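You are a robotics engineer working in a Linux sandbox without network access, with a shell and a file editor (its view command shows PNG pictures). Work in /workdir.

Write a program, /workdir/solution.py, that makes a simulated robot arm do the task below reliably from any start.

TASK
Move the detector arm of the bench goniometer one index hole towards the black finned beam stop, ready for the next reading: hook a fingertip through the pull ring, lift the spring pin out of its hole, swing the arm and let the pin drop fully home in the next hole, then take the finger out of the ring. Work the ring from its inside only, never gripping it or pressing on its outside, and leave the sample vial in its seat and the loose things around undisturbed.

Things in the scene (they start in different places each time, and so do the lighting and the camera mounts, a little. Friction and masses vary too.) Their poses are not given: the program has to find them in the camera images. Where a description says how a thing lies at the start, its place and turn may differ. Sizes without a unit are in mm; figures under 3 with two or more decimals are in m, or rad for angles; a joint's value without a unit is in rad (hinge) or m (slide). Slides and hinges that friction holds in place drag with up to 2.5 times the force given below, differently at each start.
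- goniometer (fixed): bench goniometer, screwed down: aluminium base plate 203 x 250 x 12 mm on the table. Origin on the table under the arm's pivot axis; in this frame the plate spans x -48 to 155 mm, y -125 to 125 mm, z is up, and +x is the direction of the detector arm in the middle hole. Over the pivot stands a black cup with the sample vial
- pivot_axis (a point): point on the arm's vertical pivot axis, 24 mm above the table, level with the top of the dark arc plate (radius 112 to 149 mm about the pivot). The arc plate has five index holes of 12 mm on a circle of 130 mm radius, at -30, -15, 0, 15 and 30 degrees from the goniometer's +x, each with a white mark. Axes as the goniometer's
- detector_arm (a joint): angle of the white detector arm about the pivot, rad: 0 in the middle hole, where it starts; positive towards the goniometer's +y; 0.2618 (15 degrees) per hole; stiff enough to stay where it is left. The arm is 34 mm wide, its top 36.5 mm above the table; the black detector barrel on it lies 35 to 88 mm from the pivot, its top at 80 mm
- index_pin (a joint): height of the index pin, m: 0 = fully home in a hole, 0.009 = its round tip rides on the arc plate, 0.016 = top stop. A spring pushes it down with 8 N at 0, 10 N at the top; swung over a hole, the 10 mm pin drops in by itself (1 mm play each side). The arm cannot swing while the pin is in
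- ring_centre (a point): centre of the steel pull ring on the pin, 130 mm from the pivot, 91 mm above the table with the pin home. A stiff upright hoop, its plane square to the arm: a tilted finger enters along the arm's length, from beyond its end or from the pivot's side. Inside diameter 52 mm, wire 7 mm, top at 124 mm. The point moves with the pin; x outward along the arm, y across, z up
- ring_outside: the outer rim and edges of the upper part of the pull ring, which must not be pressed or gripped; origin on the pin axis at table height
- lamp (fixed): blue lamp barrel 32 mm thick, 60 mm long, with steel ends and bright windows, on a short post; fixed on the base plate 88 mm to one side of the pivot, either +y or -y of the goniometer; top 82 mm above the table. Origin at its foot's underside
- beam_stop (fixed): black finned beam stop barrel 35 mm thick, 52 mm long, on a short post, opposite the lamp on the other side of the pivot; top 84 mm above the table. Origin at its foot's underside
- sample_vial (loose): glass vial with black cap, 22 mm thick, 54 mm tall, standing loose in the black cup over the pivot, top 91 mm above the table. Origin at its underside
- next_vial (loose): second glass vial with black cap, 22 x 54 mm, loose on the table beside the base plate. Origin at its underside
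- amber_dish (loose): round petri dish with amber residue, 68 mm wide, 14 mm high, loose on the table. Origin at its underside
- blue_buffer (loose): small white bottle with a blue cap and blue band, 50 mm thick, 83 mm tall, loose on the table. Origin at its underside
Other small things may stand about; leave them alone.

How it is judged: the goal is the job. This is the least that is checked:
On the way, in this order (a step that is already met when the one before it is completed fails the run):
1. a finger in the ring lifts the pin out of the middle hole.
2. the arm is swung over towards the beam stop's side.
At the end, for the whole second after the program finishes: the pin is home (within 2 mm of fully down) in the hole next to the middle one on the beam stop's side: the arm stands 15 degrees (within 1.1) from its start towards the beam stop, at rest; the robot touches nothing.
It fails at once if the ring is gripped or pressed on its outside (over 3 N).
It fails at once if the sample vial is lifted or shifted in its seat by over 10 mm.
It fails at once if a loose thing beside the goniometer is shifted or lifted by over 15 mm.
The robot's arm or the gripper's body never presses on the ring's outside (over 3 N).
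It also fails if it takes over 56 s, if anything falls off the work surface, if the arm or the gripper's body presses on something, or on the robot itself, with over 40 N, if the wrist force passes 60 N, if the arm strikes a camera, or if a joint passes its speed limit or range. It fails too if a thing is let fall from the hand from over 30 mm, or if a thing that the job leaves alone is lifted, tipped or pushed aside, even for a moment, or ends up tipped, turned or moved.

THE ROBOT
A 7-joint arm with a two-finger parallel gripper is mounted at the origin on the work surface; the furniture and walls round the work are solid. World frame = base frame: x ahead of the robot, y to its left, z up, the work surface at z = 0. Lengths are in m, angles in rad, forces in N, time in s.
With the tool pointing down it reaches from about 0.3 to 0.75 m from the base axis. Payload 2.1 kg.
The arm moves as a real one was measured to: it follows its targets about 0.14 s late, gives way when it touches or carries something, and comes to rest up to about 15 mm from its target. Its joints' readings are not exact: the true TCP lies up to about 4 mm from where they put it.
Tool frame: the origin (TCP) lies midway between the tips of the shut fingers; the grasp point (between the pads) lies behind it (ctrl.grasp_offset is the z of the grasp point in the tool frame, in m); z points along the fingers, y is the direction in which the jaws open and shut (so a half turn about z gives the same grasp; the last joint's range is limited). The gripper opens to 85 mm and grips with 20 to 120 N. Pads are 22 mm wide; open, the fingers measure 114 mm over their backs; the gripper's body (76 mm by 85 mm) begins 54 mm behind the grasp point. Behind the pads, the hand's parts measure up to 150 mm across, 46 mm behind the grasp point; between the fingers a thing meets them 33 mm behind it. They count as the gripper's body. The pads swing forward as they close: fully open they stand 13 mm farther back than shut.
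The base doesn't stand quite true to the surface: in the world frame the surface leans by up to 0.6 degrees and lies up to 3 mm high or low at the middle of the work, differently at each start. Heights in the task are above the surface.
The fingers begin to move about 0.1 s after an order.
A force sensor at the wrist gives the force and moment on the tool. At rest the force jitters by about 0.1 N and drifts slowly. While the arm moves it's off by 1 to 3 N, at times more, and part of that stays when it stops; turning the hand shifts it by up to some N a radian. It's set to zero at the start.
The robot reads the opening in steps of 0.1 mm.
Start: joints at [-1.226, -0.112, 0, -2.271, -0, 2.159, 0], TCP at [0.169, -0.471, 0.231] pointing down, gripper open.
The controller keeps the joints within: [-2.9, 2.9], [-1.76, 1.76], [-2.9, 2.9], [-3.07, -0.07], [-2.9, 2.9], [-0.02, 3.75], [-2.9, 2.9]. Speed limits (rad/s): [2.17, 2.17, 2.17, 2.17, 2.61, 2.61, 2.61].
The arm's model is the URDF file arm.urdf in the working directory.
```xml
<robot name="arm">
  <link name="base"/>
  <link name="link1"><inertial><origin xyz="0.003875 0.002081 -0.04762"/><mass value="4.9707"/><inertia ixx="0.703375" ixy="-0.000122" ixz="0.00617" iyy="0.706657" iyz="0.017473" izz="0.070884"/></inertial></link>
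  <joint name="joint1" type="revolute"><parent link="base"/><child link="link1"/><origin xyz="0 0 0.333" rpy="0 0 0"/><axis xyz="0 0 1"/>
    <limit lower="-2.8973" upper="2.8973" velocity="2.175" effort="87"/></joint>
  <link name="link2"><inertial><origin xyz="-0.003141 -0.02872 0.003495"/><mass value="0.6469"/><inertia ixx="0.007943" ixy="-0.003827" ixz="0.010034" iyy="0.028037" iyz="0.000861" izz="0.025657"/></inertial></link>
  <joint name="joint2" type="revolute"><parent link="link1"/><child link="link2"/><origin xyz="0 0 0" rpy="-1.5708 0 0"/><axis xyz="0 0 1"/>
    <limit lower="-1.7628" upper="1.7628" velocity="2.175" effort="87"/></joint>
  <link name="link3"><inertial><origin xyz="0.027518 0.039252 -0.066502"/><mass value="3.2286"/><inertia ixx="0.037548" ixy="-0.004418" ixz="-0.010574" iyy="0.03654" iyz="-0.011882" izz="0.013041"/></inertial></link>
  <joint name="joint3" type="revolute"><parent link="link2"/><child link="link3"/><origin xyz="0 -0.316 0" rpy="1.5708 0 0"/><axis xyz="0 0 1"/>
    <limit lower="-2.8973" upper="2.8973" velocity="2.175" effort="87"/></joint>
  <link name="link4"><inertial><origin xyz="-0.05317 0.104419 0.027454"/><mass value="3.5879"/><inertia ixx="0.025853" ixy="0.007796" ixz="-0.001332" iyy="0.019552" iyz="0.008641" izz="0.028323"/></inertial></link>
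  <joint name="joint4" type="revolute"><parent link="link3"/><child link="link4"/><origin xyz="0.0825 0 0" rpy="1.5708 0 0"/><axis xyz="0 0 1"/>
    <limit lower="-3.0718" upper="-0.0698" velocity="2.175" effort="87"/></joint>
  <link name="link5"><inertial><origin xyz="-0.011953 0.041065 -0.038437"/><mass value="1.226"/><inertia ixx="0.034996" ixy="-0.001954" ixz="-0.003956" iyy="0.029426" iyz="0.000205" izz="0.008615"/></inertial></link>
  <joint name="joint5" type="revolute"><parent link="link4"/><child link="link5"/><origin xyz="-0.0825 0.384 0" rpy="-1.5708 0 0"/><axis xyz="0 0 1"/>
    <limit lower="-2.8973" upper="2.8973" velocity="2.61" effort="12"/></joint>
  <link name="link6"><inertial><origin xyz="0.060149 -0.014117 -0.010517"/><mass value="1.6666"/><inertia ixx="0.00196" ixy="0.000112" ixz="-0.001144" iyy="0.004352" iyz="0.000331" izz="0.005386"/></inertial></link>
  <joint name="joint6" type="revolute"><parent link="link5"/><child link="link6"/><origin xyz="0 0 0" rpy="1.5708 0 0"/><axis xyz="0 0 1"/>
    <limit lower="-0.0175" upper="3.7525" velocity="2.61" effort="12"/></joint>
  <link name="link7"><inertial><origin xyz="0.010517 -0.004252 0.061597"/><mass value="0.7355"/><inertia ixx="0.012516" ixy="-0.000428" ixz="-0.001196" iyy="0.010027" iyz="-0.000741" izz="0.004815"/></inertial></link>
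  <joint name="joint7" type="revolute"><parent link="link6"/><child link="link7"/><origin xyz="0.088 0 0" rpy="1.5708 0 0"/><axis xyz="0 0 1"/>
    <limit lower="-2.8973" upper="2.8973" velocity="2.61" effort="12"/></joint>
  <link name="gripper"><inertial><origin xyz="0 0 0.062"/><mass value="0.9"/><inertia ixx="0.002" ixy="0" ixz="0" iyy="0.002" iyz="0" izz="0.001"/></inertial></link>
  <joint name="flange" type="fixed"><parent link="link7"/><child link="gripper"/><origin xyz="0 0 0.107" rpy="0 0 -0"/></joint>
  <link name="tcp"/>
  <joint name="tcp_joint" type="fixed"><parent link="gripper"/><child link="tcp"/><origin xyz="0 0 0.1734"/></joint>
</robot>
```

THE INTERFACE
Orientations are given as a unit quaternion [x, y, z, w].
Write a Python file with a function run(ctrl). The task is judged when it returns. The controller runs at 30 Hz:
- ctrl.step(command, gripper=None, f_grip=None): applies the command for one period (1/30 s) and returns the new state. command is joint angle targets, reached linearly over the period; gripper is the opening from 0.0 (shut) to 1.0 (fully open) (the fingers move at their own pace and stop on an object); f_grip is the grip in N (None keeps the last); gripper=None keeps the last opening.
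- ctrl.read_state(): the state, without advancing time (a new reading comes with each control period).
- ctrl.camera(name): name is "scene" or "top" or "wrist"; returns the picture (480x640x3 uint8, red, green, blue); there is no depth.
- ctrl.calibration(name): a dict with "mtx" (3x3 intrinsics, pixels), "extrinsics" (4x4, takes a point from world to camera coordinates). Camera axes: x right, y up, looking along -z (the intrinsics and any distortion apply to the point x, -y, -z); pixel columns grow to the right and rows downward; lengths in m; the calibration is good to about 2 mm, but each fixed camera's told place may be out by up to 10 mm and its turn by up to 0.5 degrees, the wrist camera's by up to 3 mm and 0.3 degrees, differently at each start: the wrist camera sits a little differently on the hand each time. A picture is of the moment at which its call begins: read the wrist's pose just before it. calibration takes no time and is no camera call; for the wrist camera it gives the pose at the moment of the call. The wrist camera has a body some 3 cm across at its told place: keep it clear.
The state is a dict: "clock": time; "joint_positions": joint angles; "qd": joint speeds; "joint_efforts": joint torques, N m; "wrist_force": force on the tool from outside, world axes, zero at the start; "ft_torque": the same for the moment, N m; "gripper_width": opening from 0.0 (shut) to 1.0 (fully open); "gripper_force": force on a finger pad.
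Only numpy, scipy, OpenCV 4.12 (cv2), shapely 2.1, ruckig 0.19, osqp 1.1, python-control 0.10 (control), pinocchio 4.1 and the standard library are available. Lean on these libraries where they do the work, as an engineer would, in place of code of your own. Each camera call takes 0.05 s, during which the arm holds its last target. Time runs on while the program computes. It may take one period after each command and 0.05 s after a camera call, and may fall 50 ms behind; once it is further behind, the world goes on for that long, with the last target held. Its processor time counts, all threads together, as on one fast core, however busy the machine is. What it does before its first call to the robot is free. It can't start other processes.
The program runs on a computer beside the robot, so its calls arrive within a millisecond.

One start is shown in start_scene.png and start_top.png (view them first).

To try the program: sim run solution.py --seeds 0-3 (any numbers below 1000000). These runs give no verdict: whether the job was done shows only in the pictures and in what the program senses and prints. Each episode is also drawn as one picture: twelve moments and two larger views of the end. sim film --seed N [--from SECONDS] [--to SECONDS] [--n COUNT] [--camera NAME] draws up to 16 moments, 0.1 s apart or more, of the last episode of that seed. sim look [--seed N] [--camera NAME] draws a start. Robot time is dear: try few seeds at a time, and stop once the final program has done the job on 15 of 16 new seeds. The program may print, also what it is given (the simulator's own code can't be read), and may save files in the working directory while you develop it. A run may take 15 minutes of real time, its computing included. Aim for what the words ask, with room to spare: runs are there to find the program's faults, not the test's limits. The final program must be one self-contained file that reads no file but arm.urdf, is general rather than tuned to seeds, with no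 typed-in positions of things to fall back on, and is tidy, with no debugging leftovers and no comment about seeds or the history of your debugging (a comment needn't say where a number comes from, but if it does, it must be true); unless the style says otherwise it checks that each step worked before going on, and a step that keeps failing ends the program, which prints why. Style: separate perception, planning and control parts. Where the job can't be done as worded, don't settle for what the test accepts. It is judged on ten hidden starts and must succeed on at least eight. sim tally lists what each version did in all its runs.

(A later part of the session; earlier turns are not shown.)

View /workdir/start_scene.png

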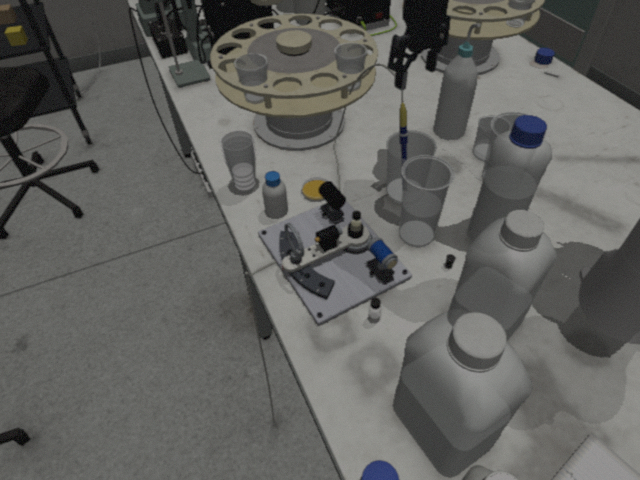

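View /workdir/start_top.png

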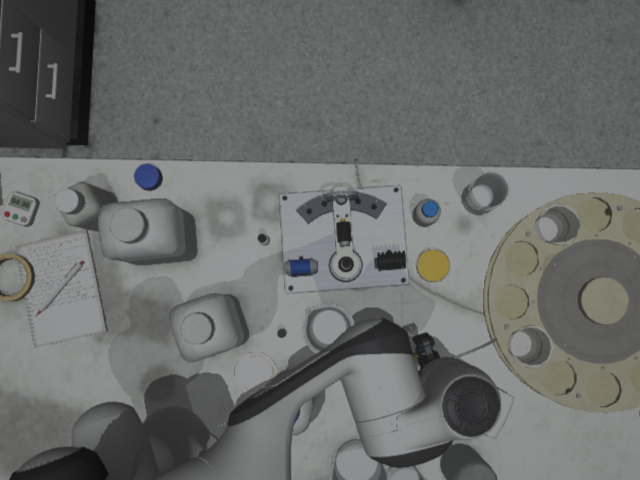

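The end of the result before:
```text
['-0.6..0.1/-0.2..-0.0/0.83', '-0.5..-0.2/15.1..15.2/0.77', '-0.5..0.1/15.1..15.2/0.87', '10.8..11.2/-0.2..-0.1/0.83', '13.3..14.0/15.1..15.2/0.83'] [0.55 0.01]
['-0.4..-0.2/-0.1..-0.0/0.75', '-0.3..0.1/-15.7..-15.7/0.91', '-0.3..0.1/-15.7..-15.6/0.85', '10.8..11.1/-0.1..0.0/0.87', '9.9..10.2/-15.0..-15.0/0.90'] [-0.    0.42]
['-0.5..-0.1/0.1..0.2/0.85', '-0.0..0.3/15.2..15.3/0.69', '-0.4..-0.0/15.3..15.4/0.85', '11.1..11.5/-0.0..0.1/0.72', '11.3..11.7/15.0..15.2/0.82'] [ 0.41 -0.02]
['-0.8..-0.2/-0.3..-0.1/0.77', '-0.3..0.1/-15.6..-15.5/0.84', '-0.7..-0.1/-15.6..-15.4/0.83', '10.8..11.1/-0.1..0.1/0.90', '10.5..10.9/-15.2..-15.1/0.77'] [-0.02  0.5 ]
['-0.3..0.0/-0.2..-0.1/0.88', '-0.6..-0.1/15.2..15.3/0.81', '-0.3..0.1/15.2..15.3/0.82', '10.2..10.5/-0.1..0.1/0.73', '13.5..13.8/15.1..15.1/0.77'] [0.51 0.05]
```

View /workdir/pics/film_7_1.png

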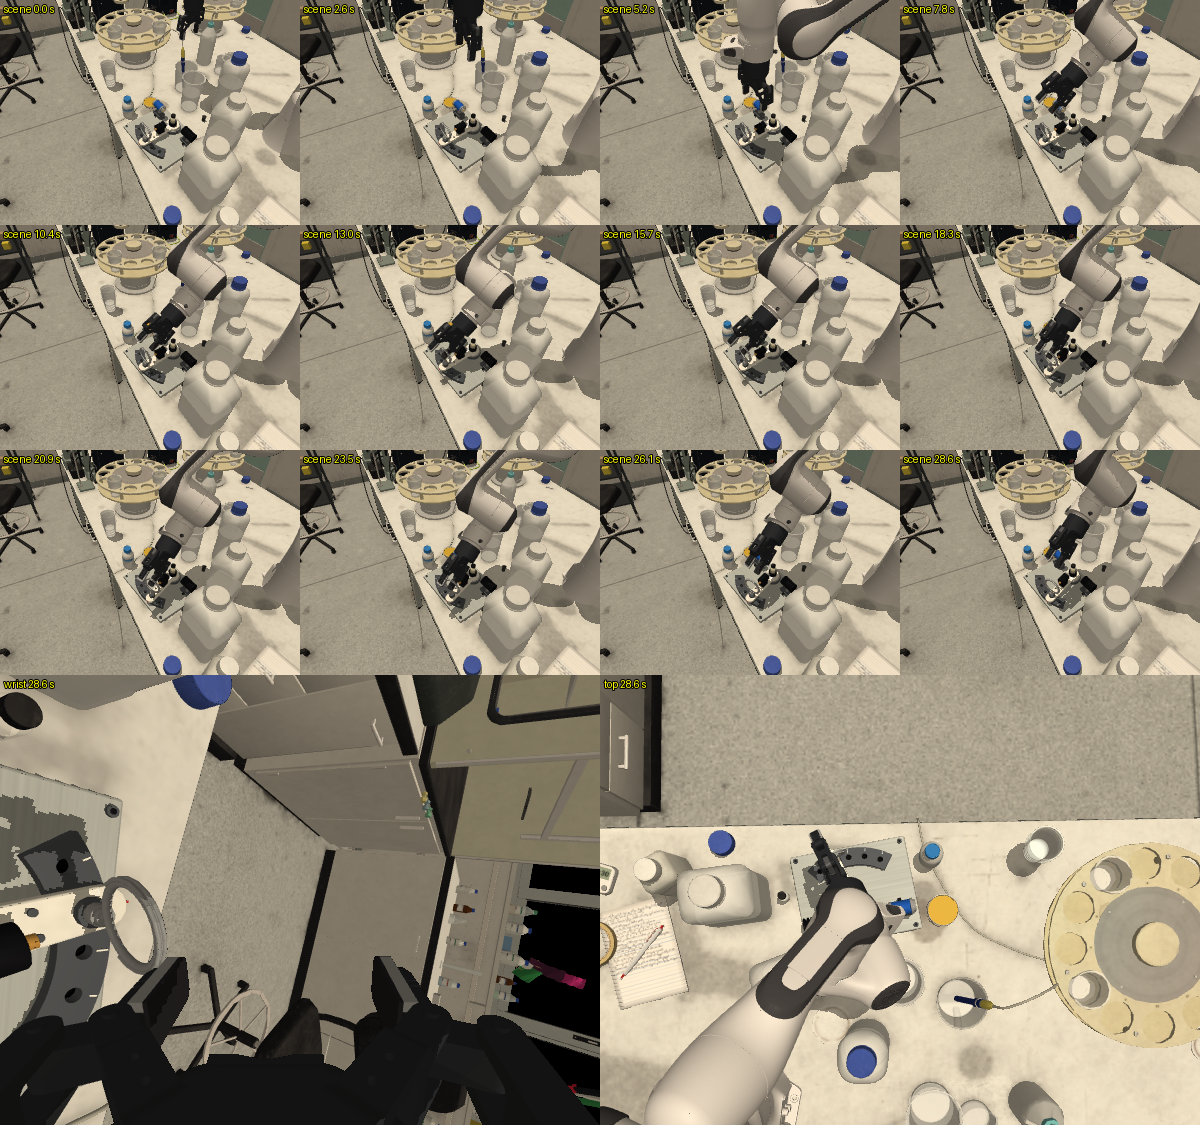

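```bash
cd /workdir; cat solution.py dbg_tail.py > dbg.py; cat dbg.py - > fault.py <<'E'
_sw=Job.swing_arm
def _f(s):
    Job.swing_arm=_sw;s.move_hook(2,CARRY_FORCE,angle=s.goal_angle*.7)
Job.swing_arm=_f
E
sim run dbg.py --seeds 8; sim run fault.py --seeds 7
```

```text
seed 8: ran (29.19 s, 0.06 s of it while the program computed)
  peaks (forces smoothed over 0.04 s; joint_speed as a share of its limit): {'wrist_N': 10.83, 'joint_speed': 0.54}
  printed:
       see [ 356.9 -218.6   -2.7] yaw 6.4 arm -0.06 pin 0.0 sup 0.93
    9.4 {'height': 0.111} True err 3.9 Fmax 1.5 [ 0.2  0.5 -0.4  0.  85. ]
       see [ 359.5 -217.    -2.8] yaw 6.4 arm -0.16 pin -0.0 sup 0.91
    11.5 {'angle': -0.003, 'height': 0.103} True err 2.3 Fmax 1.5 [ 0.4  0.3 -0.7  0.  85. ]
    13.5 {'back': 0.0} True err 2.7 Fmax 1.7 [-0.3  0.3 -0.1  0.  85. ]
    14.8 {'height': 0.129} False err 2.0 Fmax 5.2 [ 1.1 -0.9 -5.   2.1 85. ]
    17.2 {'height': 0.132} True err 3.4 Fmax 10.8 [ -2.2   0.9 -10.3   4.7  85. ]
       see [ 359.8 -217.1   -2.9] yaw 6.3 arm -0.09 pin 12.4 sup 0.84
    20.0 {'angle': -0.263} True err 2.1 Fmax 11.3 [ -0.1   1.8 -10.3   4.1  85. ]
       see [ 360.3 -217.7   -2.8] yaw 6.3 arm -14.78 pin 13.6 sup 0.87
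    23.5 {'height': 0.108} True err 4.9 Fmax 10.5 [-0.4  0.2  0.3  0.  85. ]
       see [ 359.8 -217.7   -2.7] yaw 6.4 arm -15.34 pin -0.1 sup 0.91
    24.7 {'angle': -0.268, 'height': 0.103} True err 3.3 Fmax 1.2 [-0.2  0.1 -0.1  0.  85. ]
    26.4 {'back': 0.04} True err 1.7 Fmax 1.5 [-0.2  0.3 -0.   0.  85. ]
       see [ 360.  -217.6   -2.7] yaw 6.4 arm -15.34 pin -0.1 sup 0.92
    27.9 {'height': 0.163} True err 4.0 Fmax 1.8 [-0.5  0.2  0.2  0.  85. ]
    Done: detector arm at -15.3 degrees, pin at -0.1 mm
    file d/r_297650.pkl
seed 8 drawn, picture: /workdir/pics/film_8_8.png
1 run
seed 7: ran (42.9 s, 0.07 s of it while the program computed)
  peaks (forces smoothed over 0.04 s; joint_speed as a share of its limit): {'wrist_N': 10.88, 'joint_speed': 0.54}
  printed:
       see [ 378.2 -225.4   -0.9] yaw -6.9 arm -0.13 pin 0.0 sup 0.93
    9.9 {'height': 0.111} True err 3.8 Fmax 1.5 [-0.4 -0.2  0.3  0.  85. ]
       see [ 381.7 -224.5   -0.5] yaw -6.9 arm -0.25 pin -0.0 sup 0.78
    11.5 {'angle': -0.004, 'height': 0.103} True err 2.1 Fmax 1.0 [ 0.  -0.4  0.2  0.  85. ]
    13.4 {'back': 0.0} True err 2.2 Fmax 1.1 [-0.3  0.   0.3  0.  85. ]
    14.7 {'height': 0.129} False err 1.9 Fmax 4.3 [ 0.2 -0.6 -4.3  1.9 85. ]
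    17.1 {'height': 0.132} True err 3.7 Fmax 10.8 [ -1.3   1.6 -10.6   4.3  85. ]
       see [ 382.1 -224.8   -0.5] yaw -6.9 arm -0.26 pin 12.1 sup 0.87
    19.4 {'angle': 0.183} True err 2.3 Fmax 11.5 [ -3.2  -2.  -10.4   5.1  85. ]
    22.6 {'height': 0.108} True err 5.5 Fmax 11.3 [-0.2  0.2  0.2  0.  85. ]
       see [ 381.3 -224.1   -0.6] yaw -6.9 arm 10.38 pin 8.4 sup 0.82
    23.7 {'angle': 0.181, 'height': 0.111} True err 1.9 Fmax 0.7 [-0.2  0.3 -0.1  0.  85. ]
    25.4 {'back': 0.04} True err 2.1 Fmax 1.4 [-0.2  0.1  0.4  0.  85. ]
       see [ 381.4 -224.1   -0.4] yaw -6.9 arm 10.47 pin 8.0 sup 0.81
    Trying again: the pin is not home in the next hole
    26.1 {'angle': 0.183, 'height': 0.111} True err 0.6 Fmax 0.7 [-0.2  0.2  0.2  0.  85. ]
    28.1 {'back': 0.0} True err 1.8 Fmax 1.1 [-0.3 -0.2  0.1  0.  85. ]
    29.4 {'height': 0.137} False err 2.1 Fmax 4.6 [ 0.9 -0.9 -4.4  1.9 85. ]
    31.6 {'height': 0.132} True err 2.7 Fmax 11.0 [ -1.1   0.5 -10.9   4.5  85. ]
       see [ 381.7 -224.2   -0.5] yaw -6.9 arm 10.43 pin 13.2 sup 0.90
    33.0 {'angle': 0.262} True err 1.5 Fmax 11.2 [ -0.3  -1.6 -10.4   4.4  85. ]
       see [ 381.5 -224.    -0.5] yaw -6.9 arm 14.55 pin 13.6 sup 0.90
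    33.7 {'angle': 0.27} True err 0.5 Fmax 11.2 [ -1.   -1.7 -10.7   4.6  85. ]
       see [ 381.5 -224.    -0.5] yaw -6.9 arm 15.14 pin 13.4 sup 0.87
    37.4 {'height': 0.108} True err 4.2 Fmax 11.1 [ 0.1  0.  -0.   0.  85. ]
       see [ 381.2 -224.    -0.6] yaw -6.9 arm 15.13 pin -0.1 sup 0.91
    38.7 {'angle': 0.264, 'height': 0.103} True err 2.8 Fmax 1.1 [-0.  -0.   0.1  0.  85. ]
    40.3 {'back': 0.04} True err 2.0 Fmax 1.2 [ 0.  -0.  -0.1  0.  85. ]
       see [ 381.4 -224.    -0.4] yaw -6.9 arm 15.18 pin -0.2 sup 0.85
    41.6 {'height': 0.163} True err 3.6 Fmax 1.9 [-0.5 -0.1 -0.2  0.  85. ]
    Done: detector arm at 15.2 degrees, pin at -0.2 mm
    file d/r_316028.pkl
seed 7 drawn, picture: /workdir/pics/film_9_7.png
1 run
```

```bash
cd /workdir; cat > ends.py <<'E'
import cv2,sys,numpy as np
o=[]
for l in open(sys.argv[1]):
    if 'picture:' in l:
        I=cv2.imread(l.split()[-1]);J=np.hstack([I[725:1085,0:260],cv2.resize(I[800:980,780:1010],None,fx=2,fy=2)]).copy();cv2.putText(J,l.split()[1],(270,25),0,.8,(0,0,255),2);o.append(J)
cv2.imwrite('m.png',np.vstack([np.hstack(o[i:i+2]) for i in range(0,len(o),2)]))
E
sim run solution.py --seeds 1000-1007 | tee a.txt; python ends.py a.txt
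```

View /workdir/m.png

```text
seed 1000: ran (29.68 s, 0.07 s of it while the program computed)
  peaks (forces smoothed over 0.04 s; joint_speed as a share of its limit): {'wrist_N': 11.01, 'joint_speed': 0.54}
  printed:
    Done: detector arm at 15.3 degrees, pin at -0.3 mm
seed 1001: ran (28.52 s)
  peaks (forces smoothed over 0.04 s; joint_speed as a share of its limit): {'wrist_N': 10.79, 'joint_speed': 0.54}
  printed:
    Done: detector arm at 15.3 degrees, pin at -0.2 mm
seed 1002: ran (28.47 s, 0.07 s of it while the program computed)
  peaks (forces smoothed over 0.04 s; joint_speed as a share of its limit): {'wrist_N': 10.87, 'joint_speed': 0.54}
  printed:
    Done: detector arm at -15.5 degrees, pin at -0.1 mm
seed 1003: ran (28.17 s, 0.06 s of it while the program computed)
  peaks (forces smoothed over 0.04 s; joint_speed as a share of its limit): {'wrist_N': 10.93, 'joint_speed': 0.54}
  printed:
    Done: detector arm at 15.4 degrees, pin at 0.0 mm
seed 1004: ran (27.92 s, 0.05 s of it while the program computed)
  peaks (forces smoothed over 0.04 s; joint_speed as a share of its limit): {'wrist_N': 11.52, 'joint_speed': 0.54}
  printed:
    Done: detector arm at -15.4 degrees, pin at 0.1 mm
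seed 1005: ran (30.02 s)
  peaks (forces smoothed over 0.04 s; joint_speed as a share of its limit): {'wrist_N': 10.88, 'joint_speed': 0.54}
  printed:
    Done: detector arm at -15.4 degrees, pin at -0.1 mm
seed 1006: ran (31.31 s, 0.12 s of it while the program computed)
  peaks (forces smoothed over 0.04 s; joint_speed as a share of its limit): {'wrist_N': 12.68, 'joint_speed': 0.54}
  printed:
    Done: detector arm at 15.2 degrees, pin at -0.1 mm
seed 1007: ran (29.25 s, 0.07 s of it while the program computed)
  peaks (forces smoothed over 0.04 s; joint_speed as a share of its limit): {'wrist_N': 10.95, 'joint_speed': 0.54}
  printed:
    Done: detector arm at -15.4 degrees, pin at -0.2 mm
seed 1000 drawn, picture: /workdir/pics/film_17_1000.png
seed 1001 drawn, picture: /workdir/pics/film_17_1001.png
seed 1002 drawn, picture: /workdir/pics/film_17_1002.png
seed 1003 drawn, picture: /workdir/pics/film_17_1003.png
seed 1004 drawn, picture: /workdir/pics/film_17_1004.png
seed 1005 drawn, picture: /workdir/pics/film_17_1005.png
seed 1006 drawn, picture: /workdir/pics/film_17_1006.png
seed 1007 drawn, picture: /workdir/pics/film_17_1007.png
8 run
```

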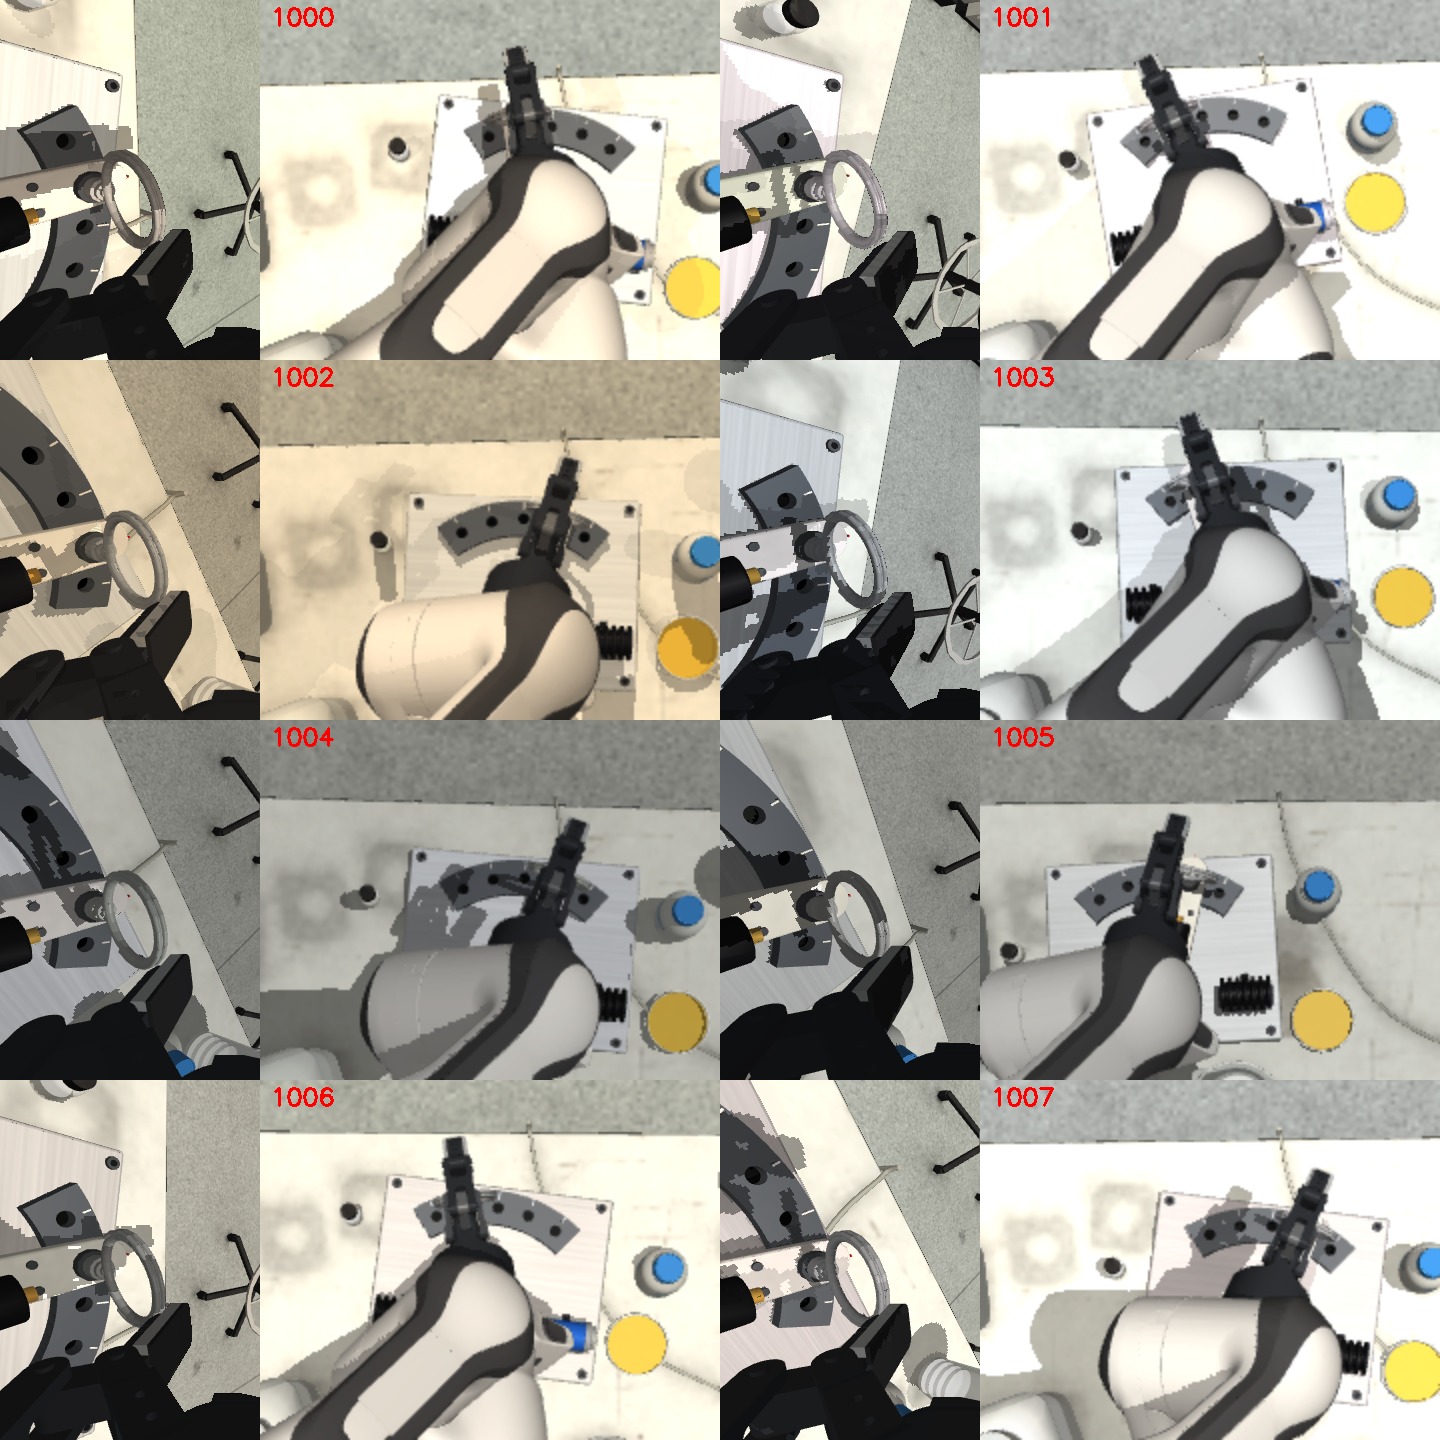

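```bash
cd /workdir; sim run solution.py --seeds 1008-1015 | tee b.txt | grep -v drawn; python ends.py b.txt; sim tally; sed -n '/^# -* job/,$p' solution.py
```

View /workdir/m.png

```text
seed 1008: ran (28.1 s)
  peaks (forces smoothed over 0.04 s; joint_speed as a share of its limit): {'wrist_N': 11.12, 'joint_speed': 0.54}
  printed:
    Done: detector arm at -15.5 degrees, pin at -0.2 mm
seed 1009: ran (28.98 s, 0.12 s of it while the program computed)
  peaks (forces smoothed over 0.04 s; joint_speed as a share of its limit): {'wrist_N': 10.98, 'joint_speed': 0.54}
  printed:
    Done: detector arm at -15.2 degrees, pin at -0.1 mm
seed 1010: ran (28.34 s, 0.06 s of it while the program computed)
  peaks (forces smoothed over 0.04 s; joint_speed as a share of its limit): {'wrist_N': 10.96, 'joint_speed': 0.54}
  printed:
    Done: detector arm at -15.5 degrees, pin at -0.3 mm
seed 1011: ran (27.97 s)
  peaks (forces smoothed over 0.04 s; joint_speed as a share of its limit): {'wrist_N': 11.0, 'joint_speed': 0.54}
  printed:
    Done: detector arm at -14.9 degrees, pin at -0.2 mm
seed 1012: ran (27.57 s)
  peaks (forces smoothed over 0.04 s; joint_speed as a share of its limit): {'wrist_N': 10.88, 'joint_speed': 0.54}
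  printed:
    Done: detector arm at -15.5 degrees, pin at -0.2 mm
seed 1013: ran (29.08 s, 0.07 s of it while the program computed)
  peaks (forces smoothed over 0.04 s; joint_speed as a share of its limit): {'wrist_N': 11.84, 'joint_speed': 0.54}
  printed:
    Done: detector arm at 15.2 degrees, pin at 0.0 mm
seed 1014: ran (28.52 s, 0.07 s of it while the program computed)
  peaks (forces smoothed over 0.04 s; joint_speed as a share of its limit): {'wrist_N': 11.02, 'joint_speed': 0.54}
  printed:
    Done: detector arm at -15.7 degrees, pin at -0.2 mm
seed 1015: ran (29.95 s)
  peaks (forces smoothed over 0.04 s; joint_speed as a share of its limit): {'wrist_N': 11.14, 'joint_speed': 0.54}
  printed:
    Done: detector arm at 15.3 degrees, pin at -0.2 mm
8 run
version 1, p0.py: 1 runs, on seeds 0; peak wrist force 0 N, highest fall 0 mm, largest shift of a thing to be left alone 0 mm
version 2, lib0.py: 1 runs, on seeds 0; peak wrist force 1 N, highest fall 0 mm, largest shift of a thing to be left alone 0 mm
version 3, dbg.py: 5 runs, on seeds 0-1,15,20,23; peak wrist force 11 N, highest fall 0 mm, largest shift of a thing to be left alone 0 mm
version 4, dbg.py: 1 runs, on seeds 8; peak wrist force 11 N, highest fall 0 mm, largest shift of a thing to be left alone 0 mm
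version 5, fault.py: 1 runs, on seeds 7; peak wrist force 11 N, highest fall 0 mm, largest shift of a thing to be left alone 0 mm
version 6, solution.py as it stands: 16 runs, on seeds 1000-1015; peak wrist force 13 N, highest fall 0 mm, largest shift of a thing to be left alone 0 mm
# ----------------------------------------------------------------------- job

TRANSIT_FORCE, ENTRY_FORCE, TOUCH_FORCE, CARRY_FORCE = 15.0, 3.0, 4.0, 28.0
CARRY_LIFT, LIFT_TOLERANCE = 0.0125, 0.002  # between riding on the arc plate and the top stop
FINGER_GIVE = 0.002  # under the spring's load
AIM_TOLERANCE = np.radians(0.35)
HOME_ANGLE_TOLERANCE, HOME_PIN_TOLERANCE = np.radians(1.0), 0.002
TRIES = 3
LAST_RETRY_CLOCK = 33.0  # a later try might not end in time


class Job:
    """The steps of the task, each with its check."""

    def __init__(self, ctrl):
        self.ctrl = ctrl
        self.planner = Planner()
        self.servo = Servo(ctrl, self.planner)
        self.goniometer = None  # the estimate that motions are planned from
        self.goal_angle = None
        self.hook = None        # where the hand was last sent, as arguments of hook_pose
        self.arm_angle = self.pin_height = 0.0  # as last seen

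    def look(self, expected, unknowns):
        for _ in range(TRIES):
            estimate = measure(View(self.ctrl, "wrist"), expected, unknowns)
            if estimate is not None:
                return estimate
            self.servo.settle(CARRY_FORCE)
        raise StepFailed("the wrist camera does not show the goniometer as expected")

    def read_joints(self, expected_angle):
        expected = self.goniometer.copy()
        expected[[ARM, PIN]] = expected_angle, PIN_TRAVEL / 2
        self.arm_angle, self.pin_height = self.look(expected, READ_JOINTS)[[ARM, PIN]]

    def transit(self, path):
        if not self.servo.follow(path, TRANSIT_FORCE):
            raise StepFailed("the hand met something on its way to the goniometer")

    def move_hook(self, duration, force_limit, **goal):
        """Move the hook point; False if the force limit stopped it, where it then stays."""
        start, goal = self.hook, {**self.hook, **goal}
        places = [{key: start[key] + s * (goal[key] - start[key]) for key in start}
                  for s in minimum_jerk(duration)]
        path = self.planner.pose_path(
            self.servo.reference, [hook_pose(self.goniometer, **place) for place in places])
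        for place, q in zip(places, path):
            self.hook = place
            if not self.servo.follow([q], force_limit):
                return False
        return self.servo.settle(force_limit)

    def survey(self):
        """Find the goniometer and its beam stop, from the top camera and then from close by."""
        rough = locate_roughly(View(self.ctrl, "top"))
        raised = self.planner.tool_pose(self.servo.reference)
        raised.translation[2] = TRAVEL_HEIGHT
        for pose, duration in ((raised, 1.0), (survey_pose(rough, TRAVEL_HEIGHT), 2.2),
                               (survey_pose(rough, SURVEY_HEIGHT), 1.1)):
            self.transit(self.planner.straight_path(self.servo.reference, pose, duration))
        self.servo.settle(TRANSIT_FORCE)
        self.goniometer = self.look(rough, FIND_BASE)
        self.goal_angle = HOLE_STEP * beam_stop_side(View(self.ctrl, "wrist"), self.goniometer)

    def approach(self):
        """Tilt the hand and find the ring anew, as the arm's errors change with its posture."""
        self.hook = {"angle": 0.0, "height": ENTRY_HEIGHT + HOVER_RISE, "back": STANDOFF,
                     "skew": hand_skew(self.goniometer, self.goal_angle)}
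        hover = self.planner.posture(hook_pose(self.goniometer, **self.hook), HOOK_POSTURE)
        self.transit(self.planner.joint_path(self.servo.reference, hover))
        if not self.move_hook(1.2, TRANSIT_FORCE, height=ENTRY_HEIGHT + 0.008):
            raise StepFailed("the hand met something in front of the ring")
        self.goniometer = self.look(self.goniometer, FIND_RING)
        self.arm_angle = self.goniometer[ARM]
        self.transit(self.planner.straight_path(
            self.servo.reference, hook_pose(self.goniometer, **self.hook), 0.6))

    def enter_ring(self):
        aligned = self.move_hook(0.6, TRANSIT_FORCE, angle=self.arm_angle,
                                 height=ENTRY_HEIGHT + self.pin_height)
        self.servo.tare()
        if not (aligned and self.move_hook(1.8, ENTRY_FORCE, back=0.0)):
            self.move_hook(1.0, TRANSIT_FORCE, back=STANDOFF)
            raise StepFailed("the fingertip met something on its way into the ring")

    def lift_pin(self):
        """Feel for the top of the ring's inside, then raise it until the pin is seen to be out."""
        if self.move_hook(2.2, TOUCH_FORCE, height=self.hook["height"] + 0.026):
            raise StepFailed("the finger did not find the ring")
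        touch = (self.servo.hook_point()
                 - to_world(self.goniometer, PIN_CIRCLE * radial(self.hook["angle"])))[2]
        height, duration = touch + FINGER_GIVE + CARRY_LIFT - self.pin_height, 1.6
        for _ in range(TRIES):
            if not self.move_hook(duration, CARRY_FORCE, height=height):
                raise StepFailed("the pin is stuck")
            self.read_joints(self.arm_angle)
            if abs(self.pin_height - CARRY_LIFT) < LIFT_TOLERANCE:
                return
            height, duration = height + np.clip(CARRY_LIFT - self.pin_height, -0.004, 0.004), 0.5
        raise StepFailed(f"the pin stays at {1000 * self.pin_height:.1f} mm")

    def swing_arm(self):
        """Carry the ring round the pivot until the pin is seen over the goal hole."""
        for _ in range(TRIES + 1):
            swing = self.goal_angle - self.arm_angle
            if not self.move_hook(0.5 + 8 * abs(swing), CARRY_FORCE,
                                  angle=self.hook["angle"] + swing):
                raise StepFailed("the detector arm is stuck")
            self.read_joints(self.goal_angle)
            if abs(self.arm_angle - self.goal_angle) < AIM_TOLERANCE:
                return
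        raise StepFailed(f"the detector arm stays at {np.degrees(self.arm_angle):.1f} degrees")

    def release_ring(self):
        """Let the pin down, centre the finger in the ring where it now is, and draw it out."""
        if not self.move_hook(3.0, 1.5 * CARRY_FORCE, height=ENTRY_HEIGHT + 0.005):
            raise StepFailed("the finger jammed while letting the pin down")
        self.read_joints(self.hook["angle"])
        centred = self.move_hook(0.4, TRANSIT_FORCE, angle=self.arm_angle,
                                 height=ENTRY_HEIGHT + self.pin_height)
        if not (centred and self.move_hook(1.5, 1.5 * TOUCH_FORCE, back=STANDOFF)):
            raise StepFailed("the finger is caught in the ring")

    def index_arm(self):
        self.enter_ring()
        try:
            self.lift_pin()
            self.swing_arm()
        finally:
            self.release_ring()
        self.read_joints(self.arm_angle)
        if (abs(self.arm_angle - self.goal_angle) > HOME_ANGLE_TOLERANCE
                or self.pin_height > HOME_PIN_TOLERANCE):
            raise StepFailed("the pin is not home in the next hole")

    def perform(self):
        self.survey()
        self.approach()
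        for tries_left in reversed(range(TRIES)):
            try:
                self.index_arm()
                break
            except StepFailed as failure:
                in_ring = self.hook["back"] < STANDOFF - 0.001
                if in_ring or not tries_left or self.servo.state["clock"] > LAST_RETRY_CLOCK:
                    raise
                print(f"Trying again: {failure}")
        if not self.move_hook(1.0, TRANSIT_FORCE, height=ENTRY_HEIGHT + HOVER_RISE):
            raise StepFailed("the hand met something on its way up from the ring")


def run(ctrl):
    job = Job(ctrl)
    try:
        job.perform()
    except StepFailed as failure:
        print(f"Stopped: {failure}")
    else:
        print(f"Done: detector arm at {np.degrees(job.arm_angle):.1f} degrees, "
              f"pin at {1000 * job.pin_height:.1f} mm")
```

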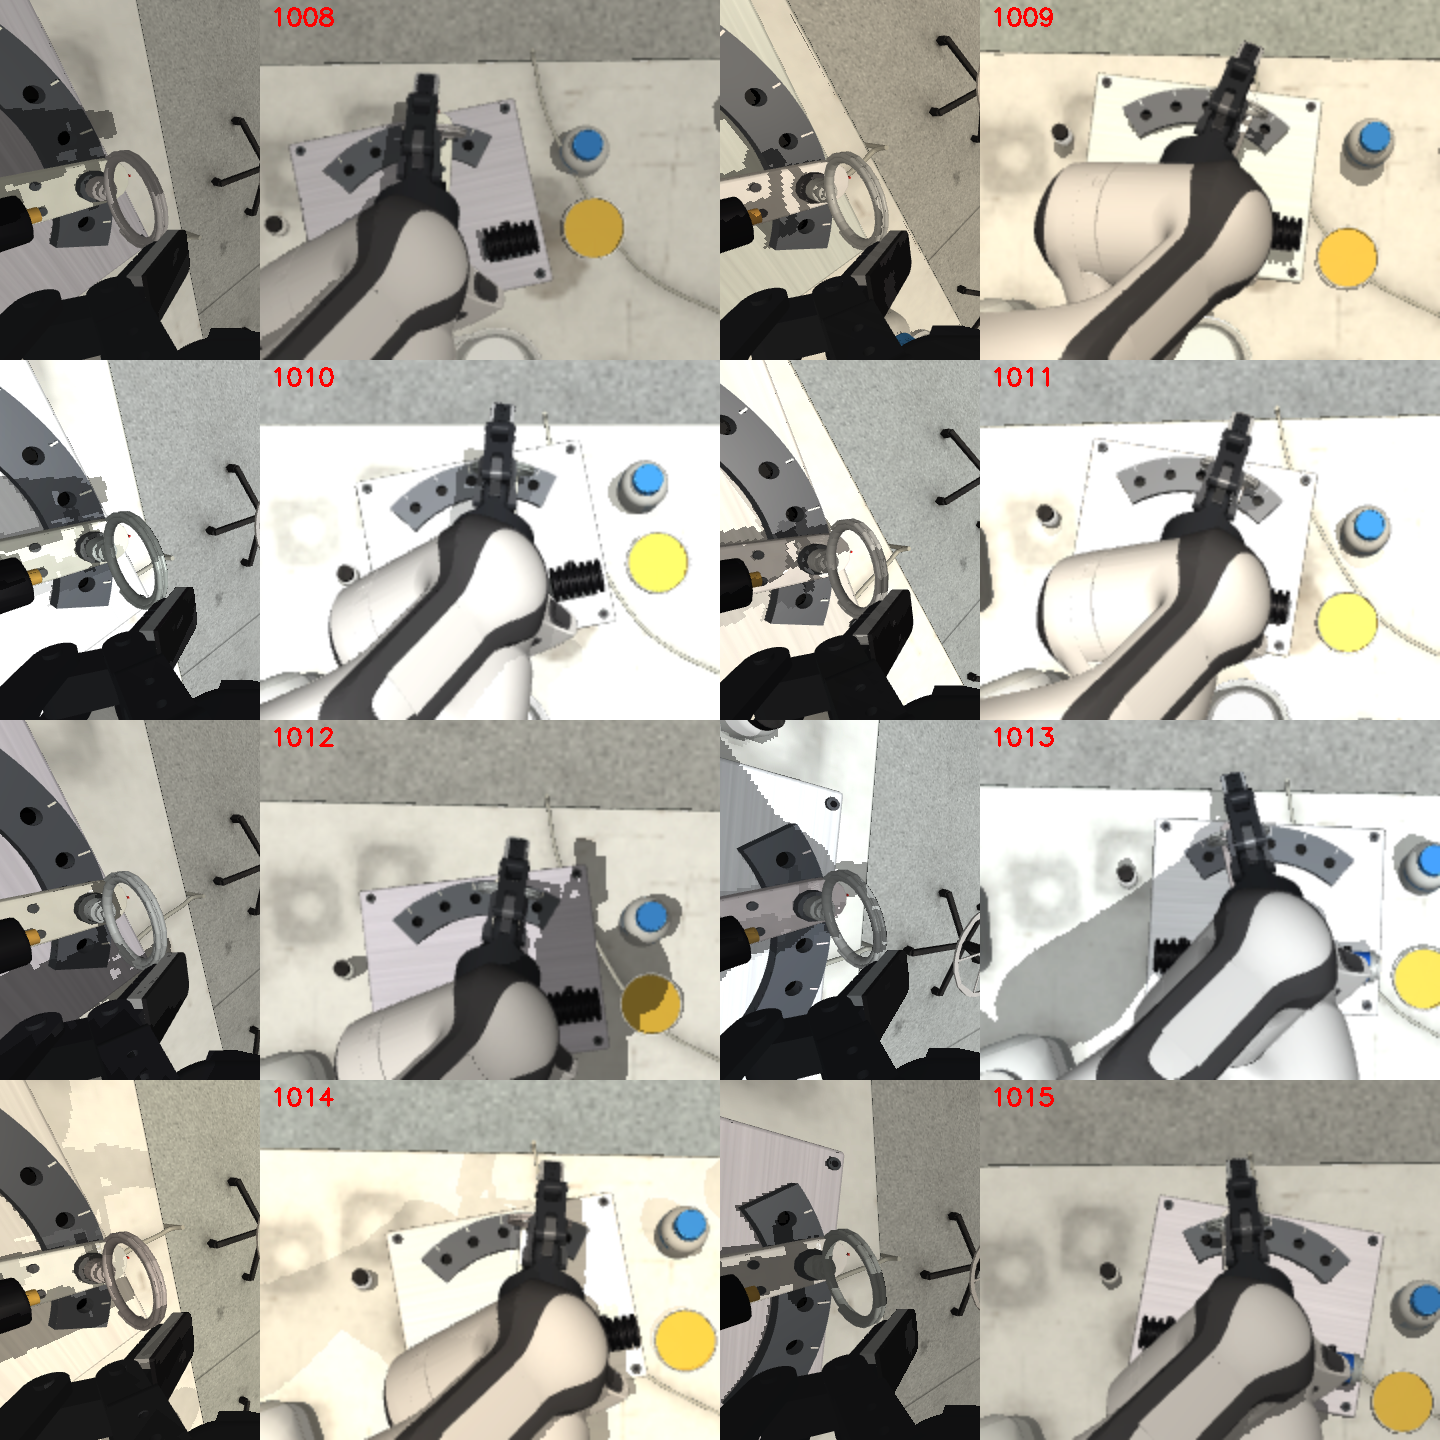

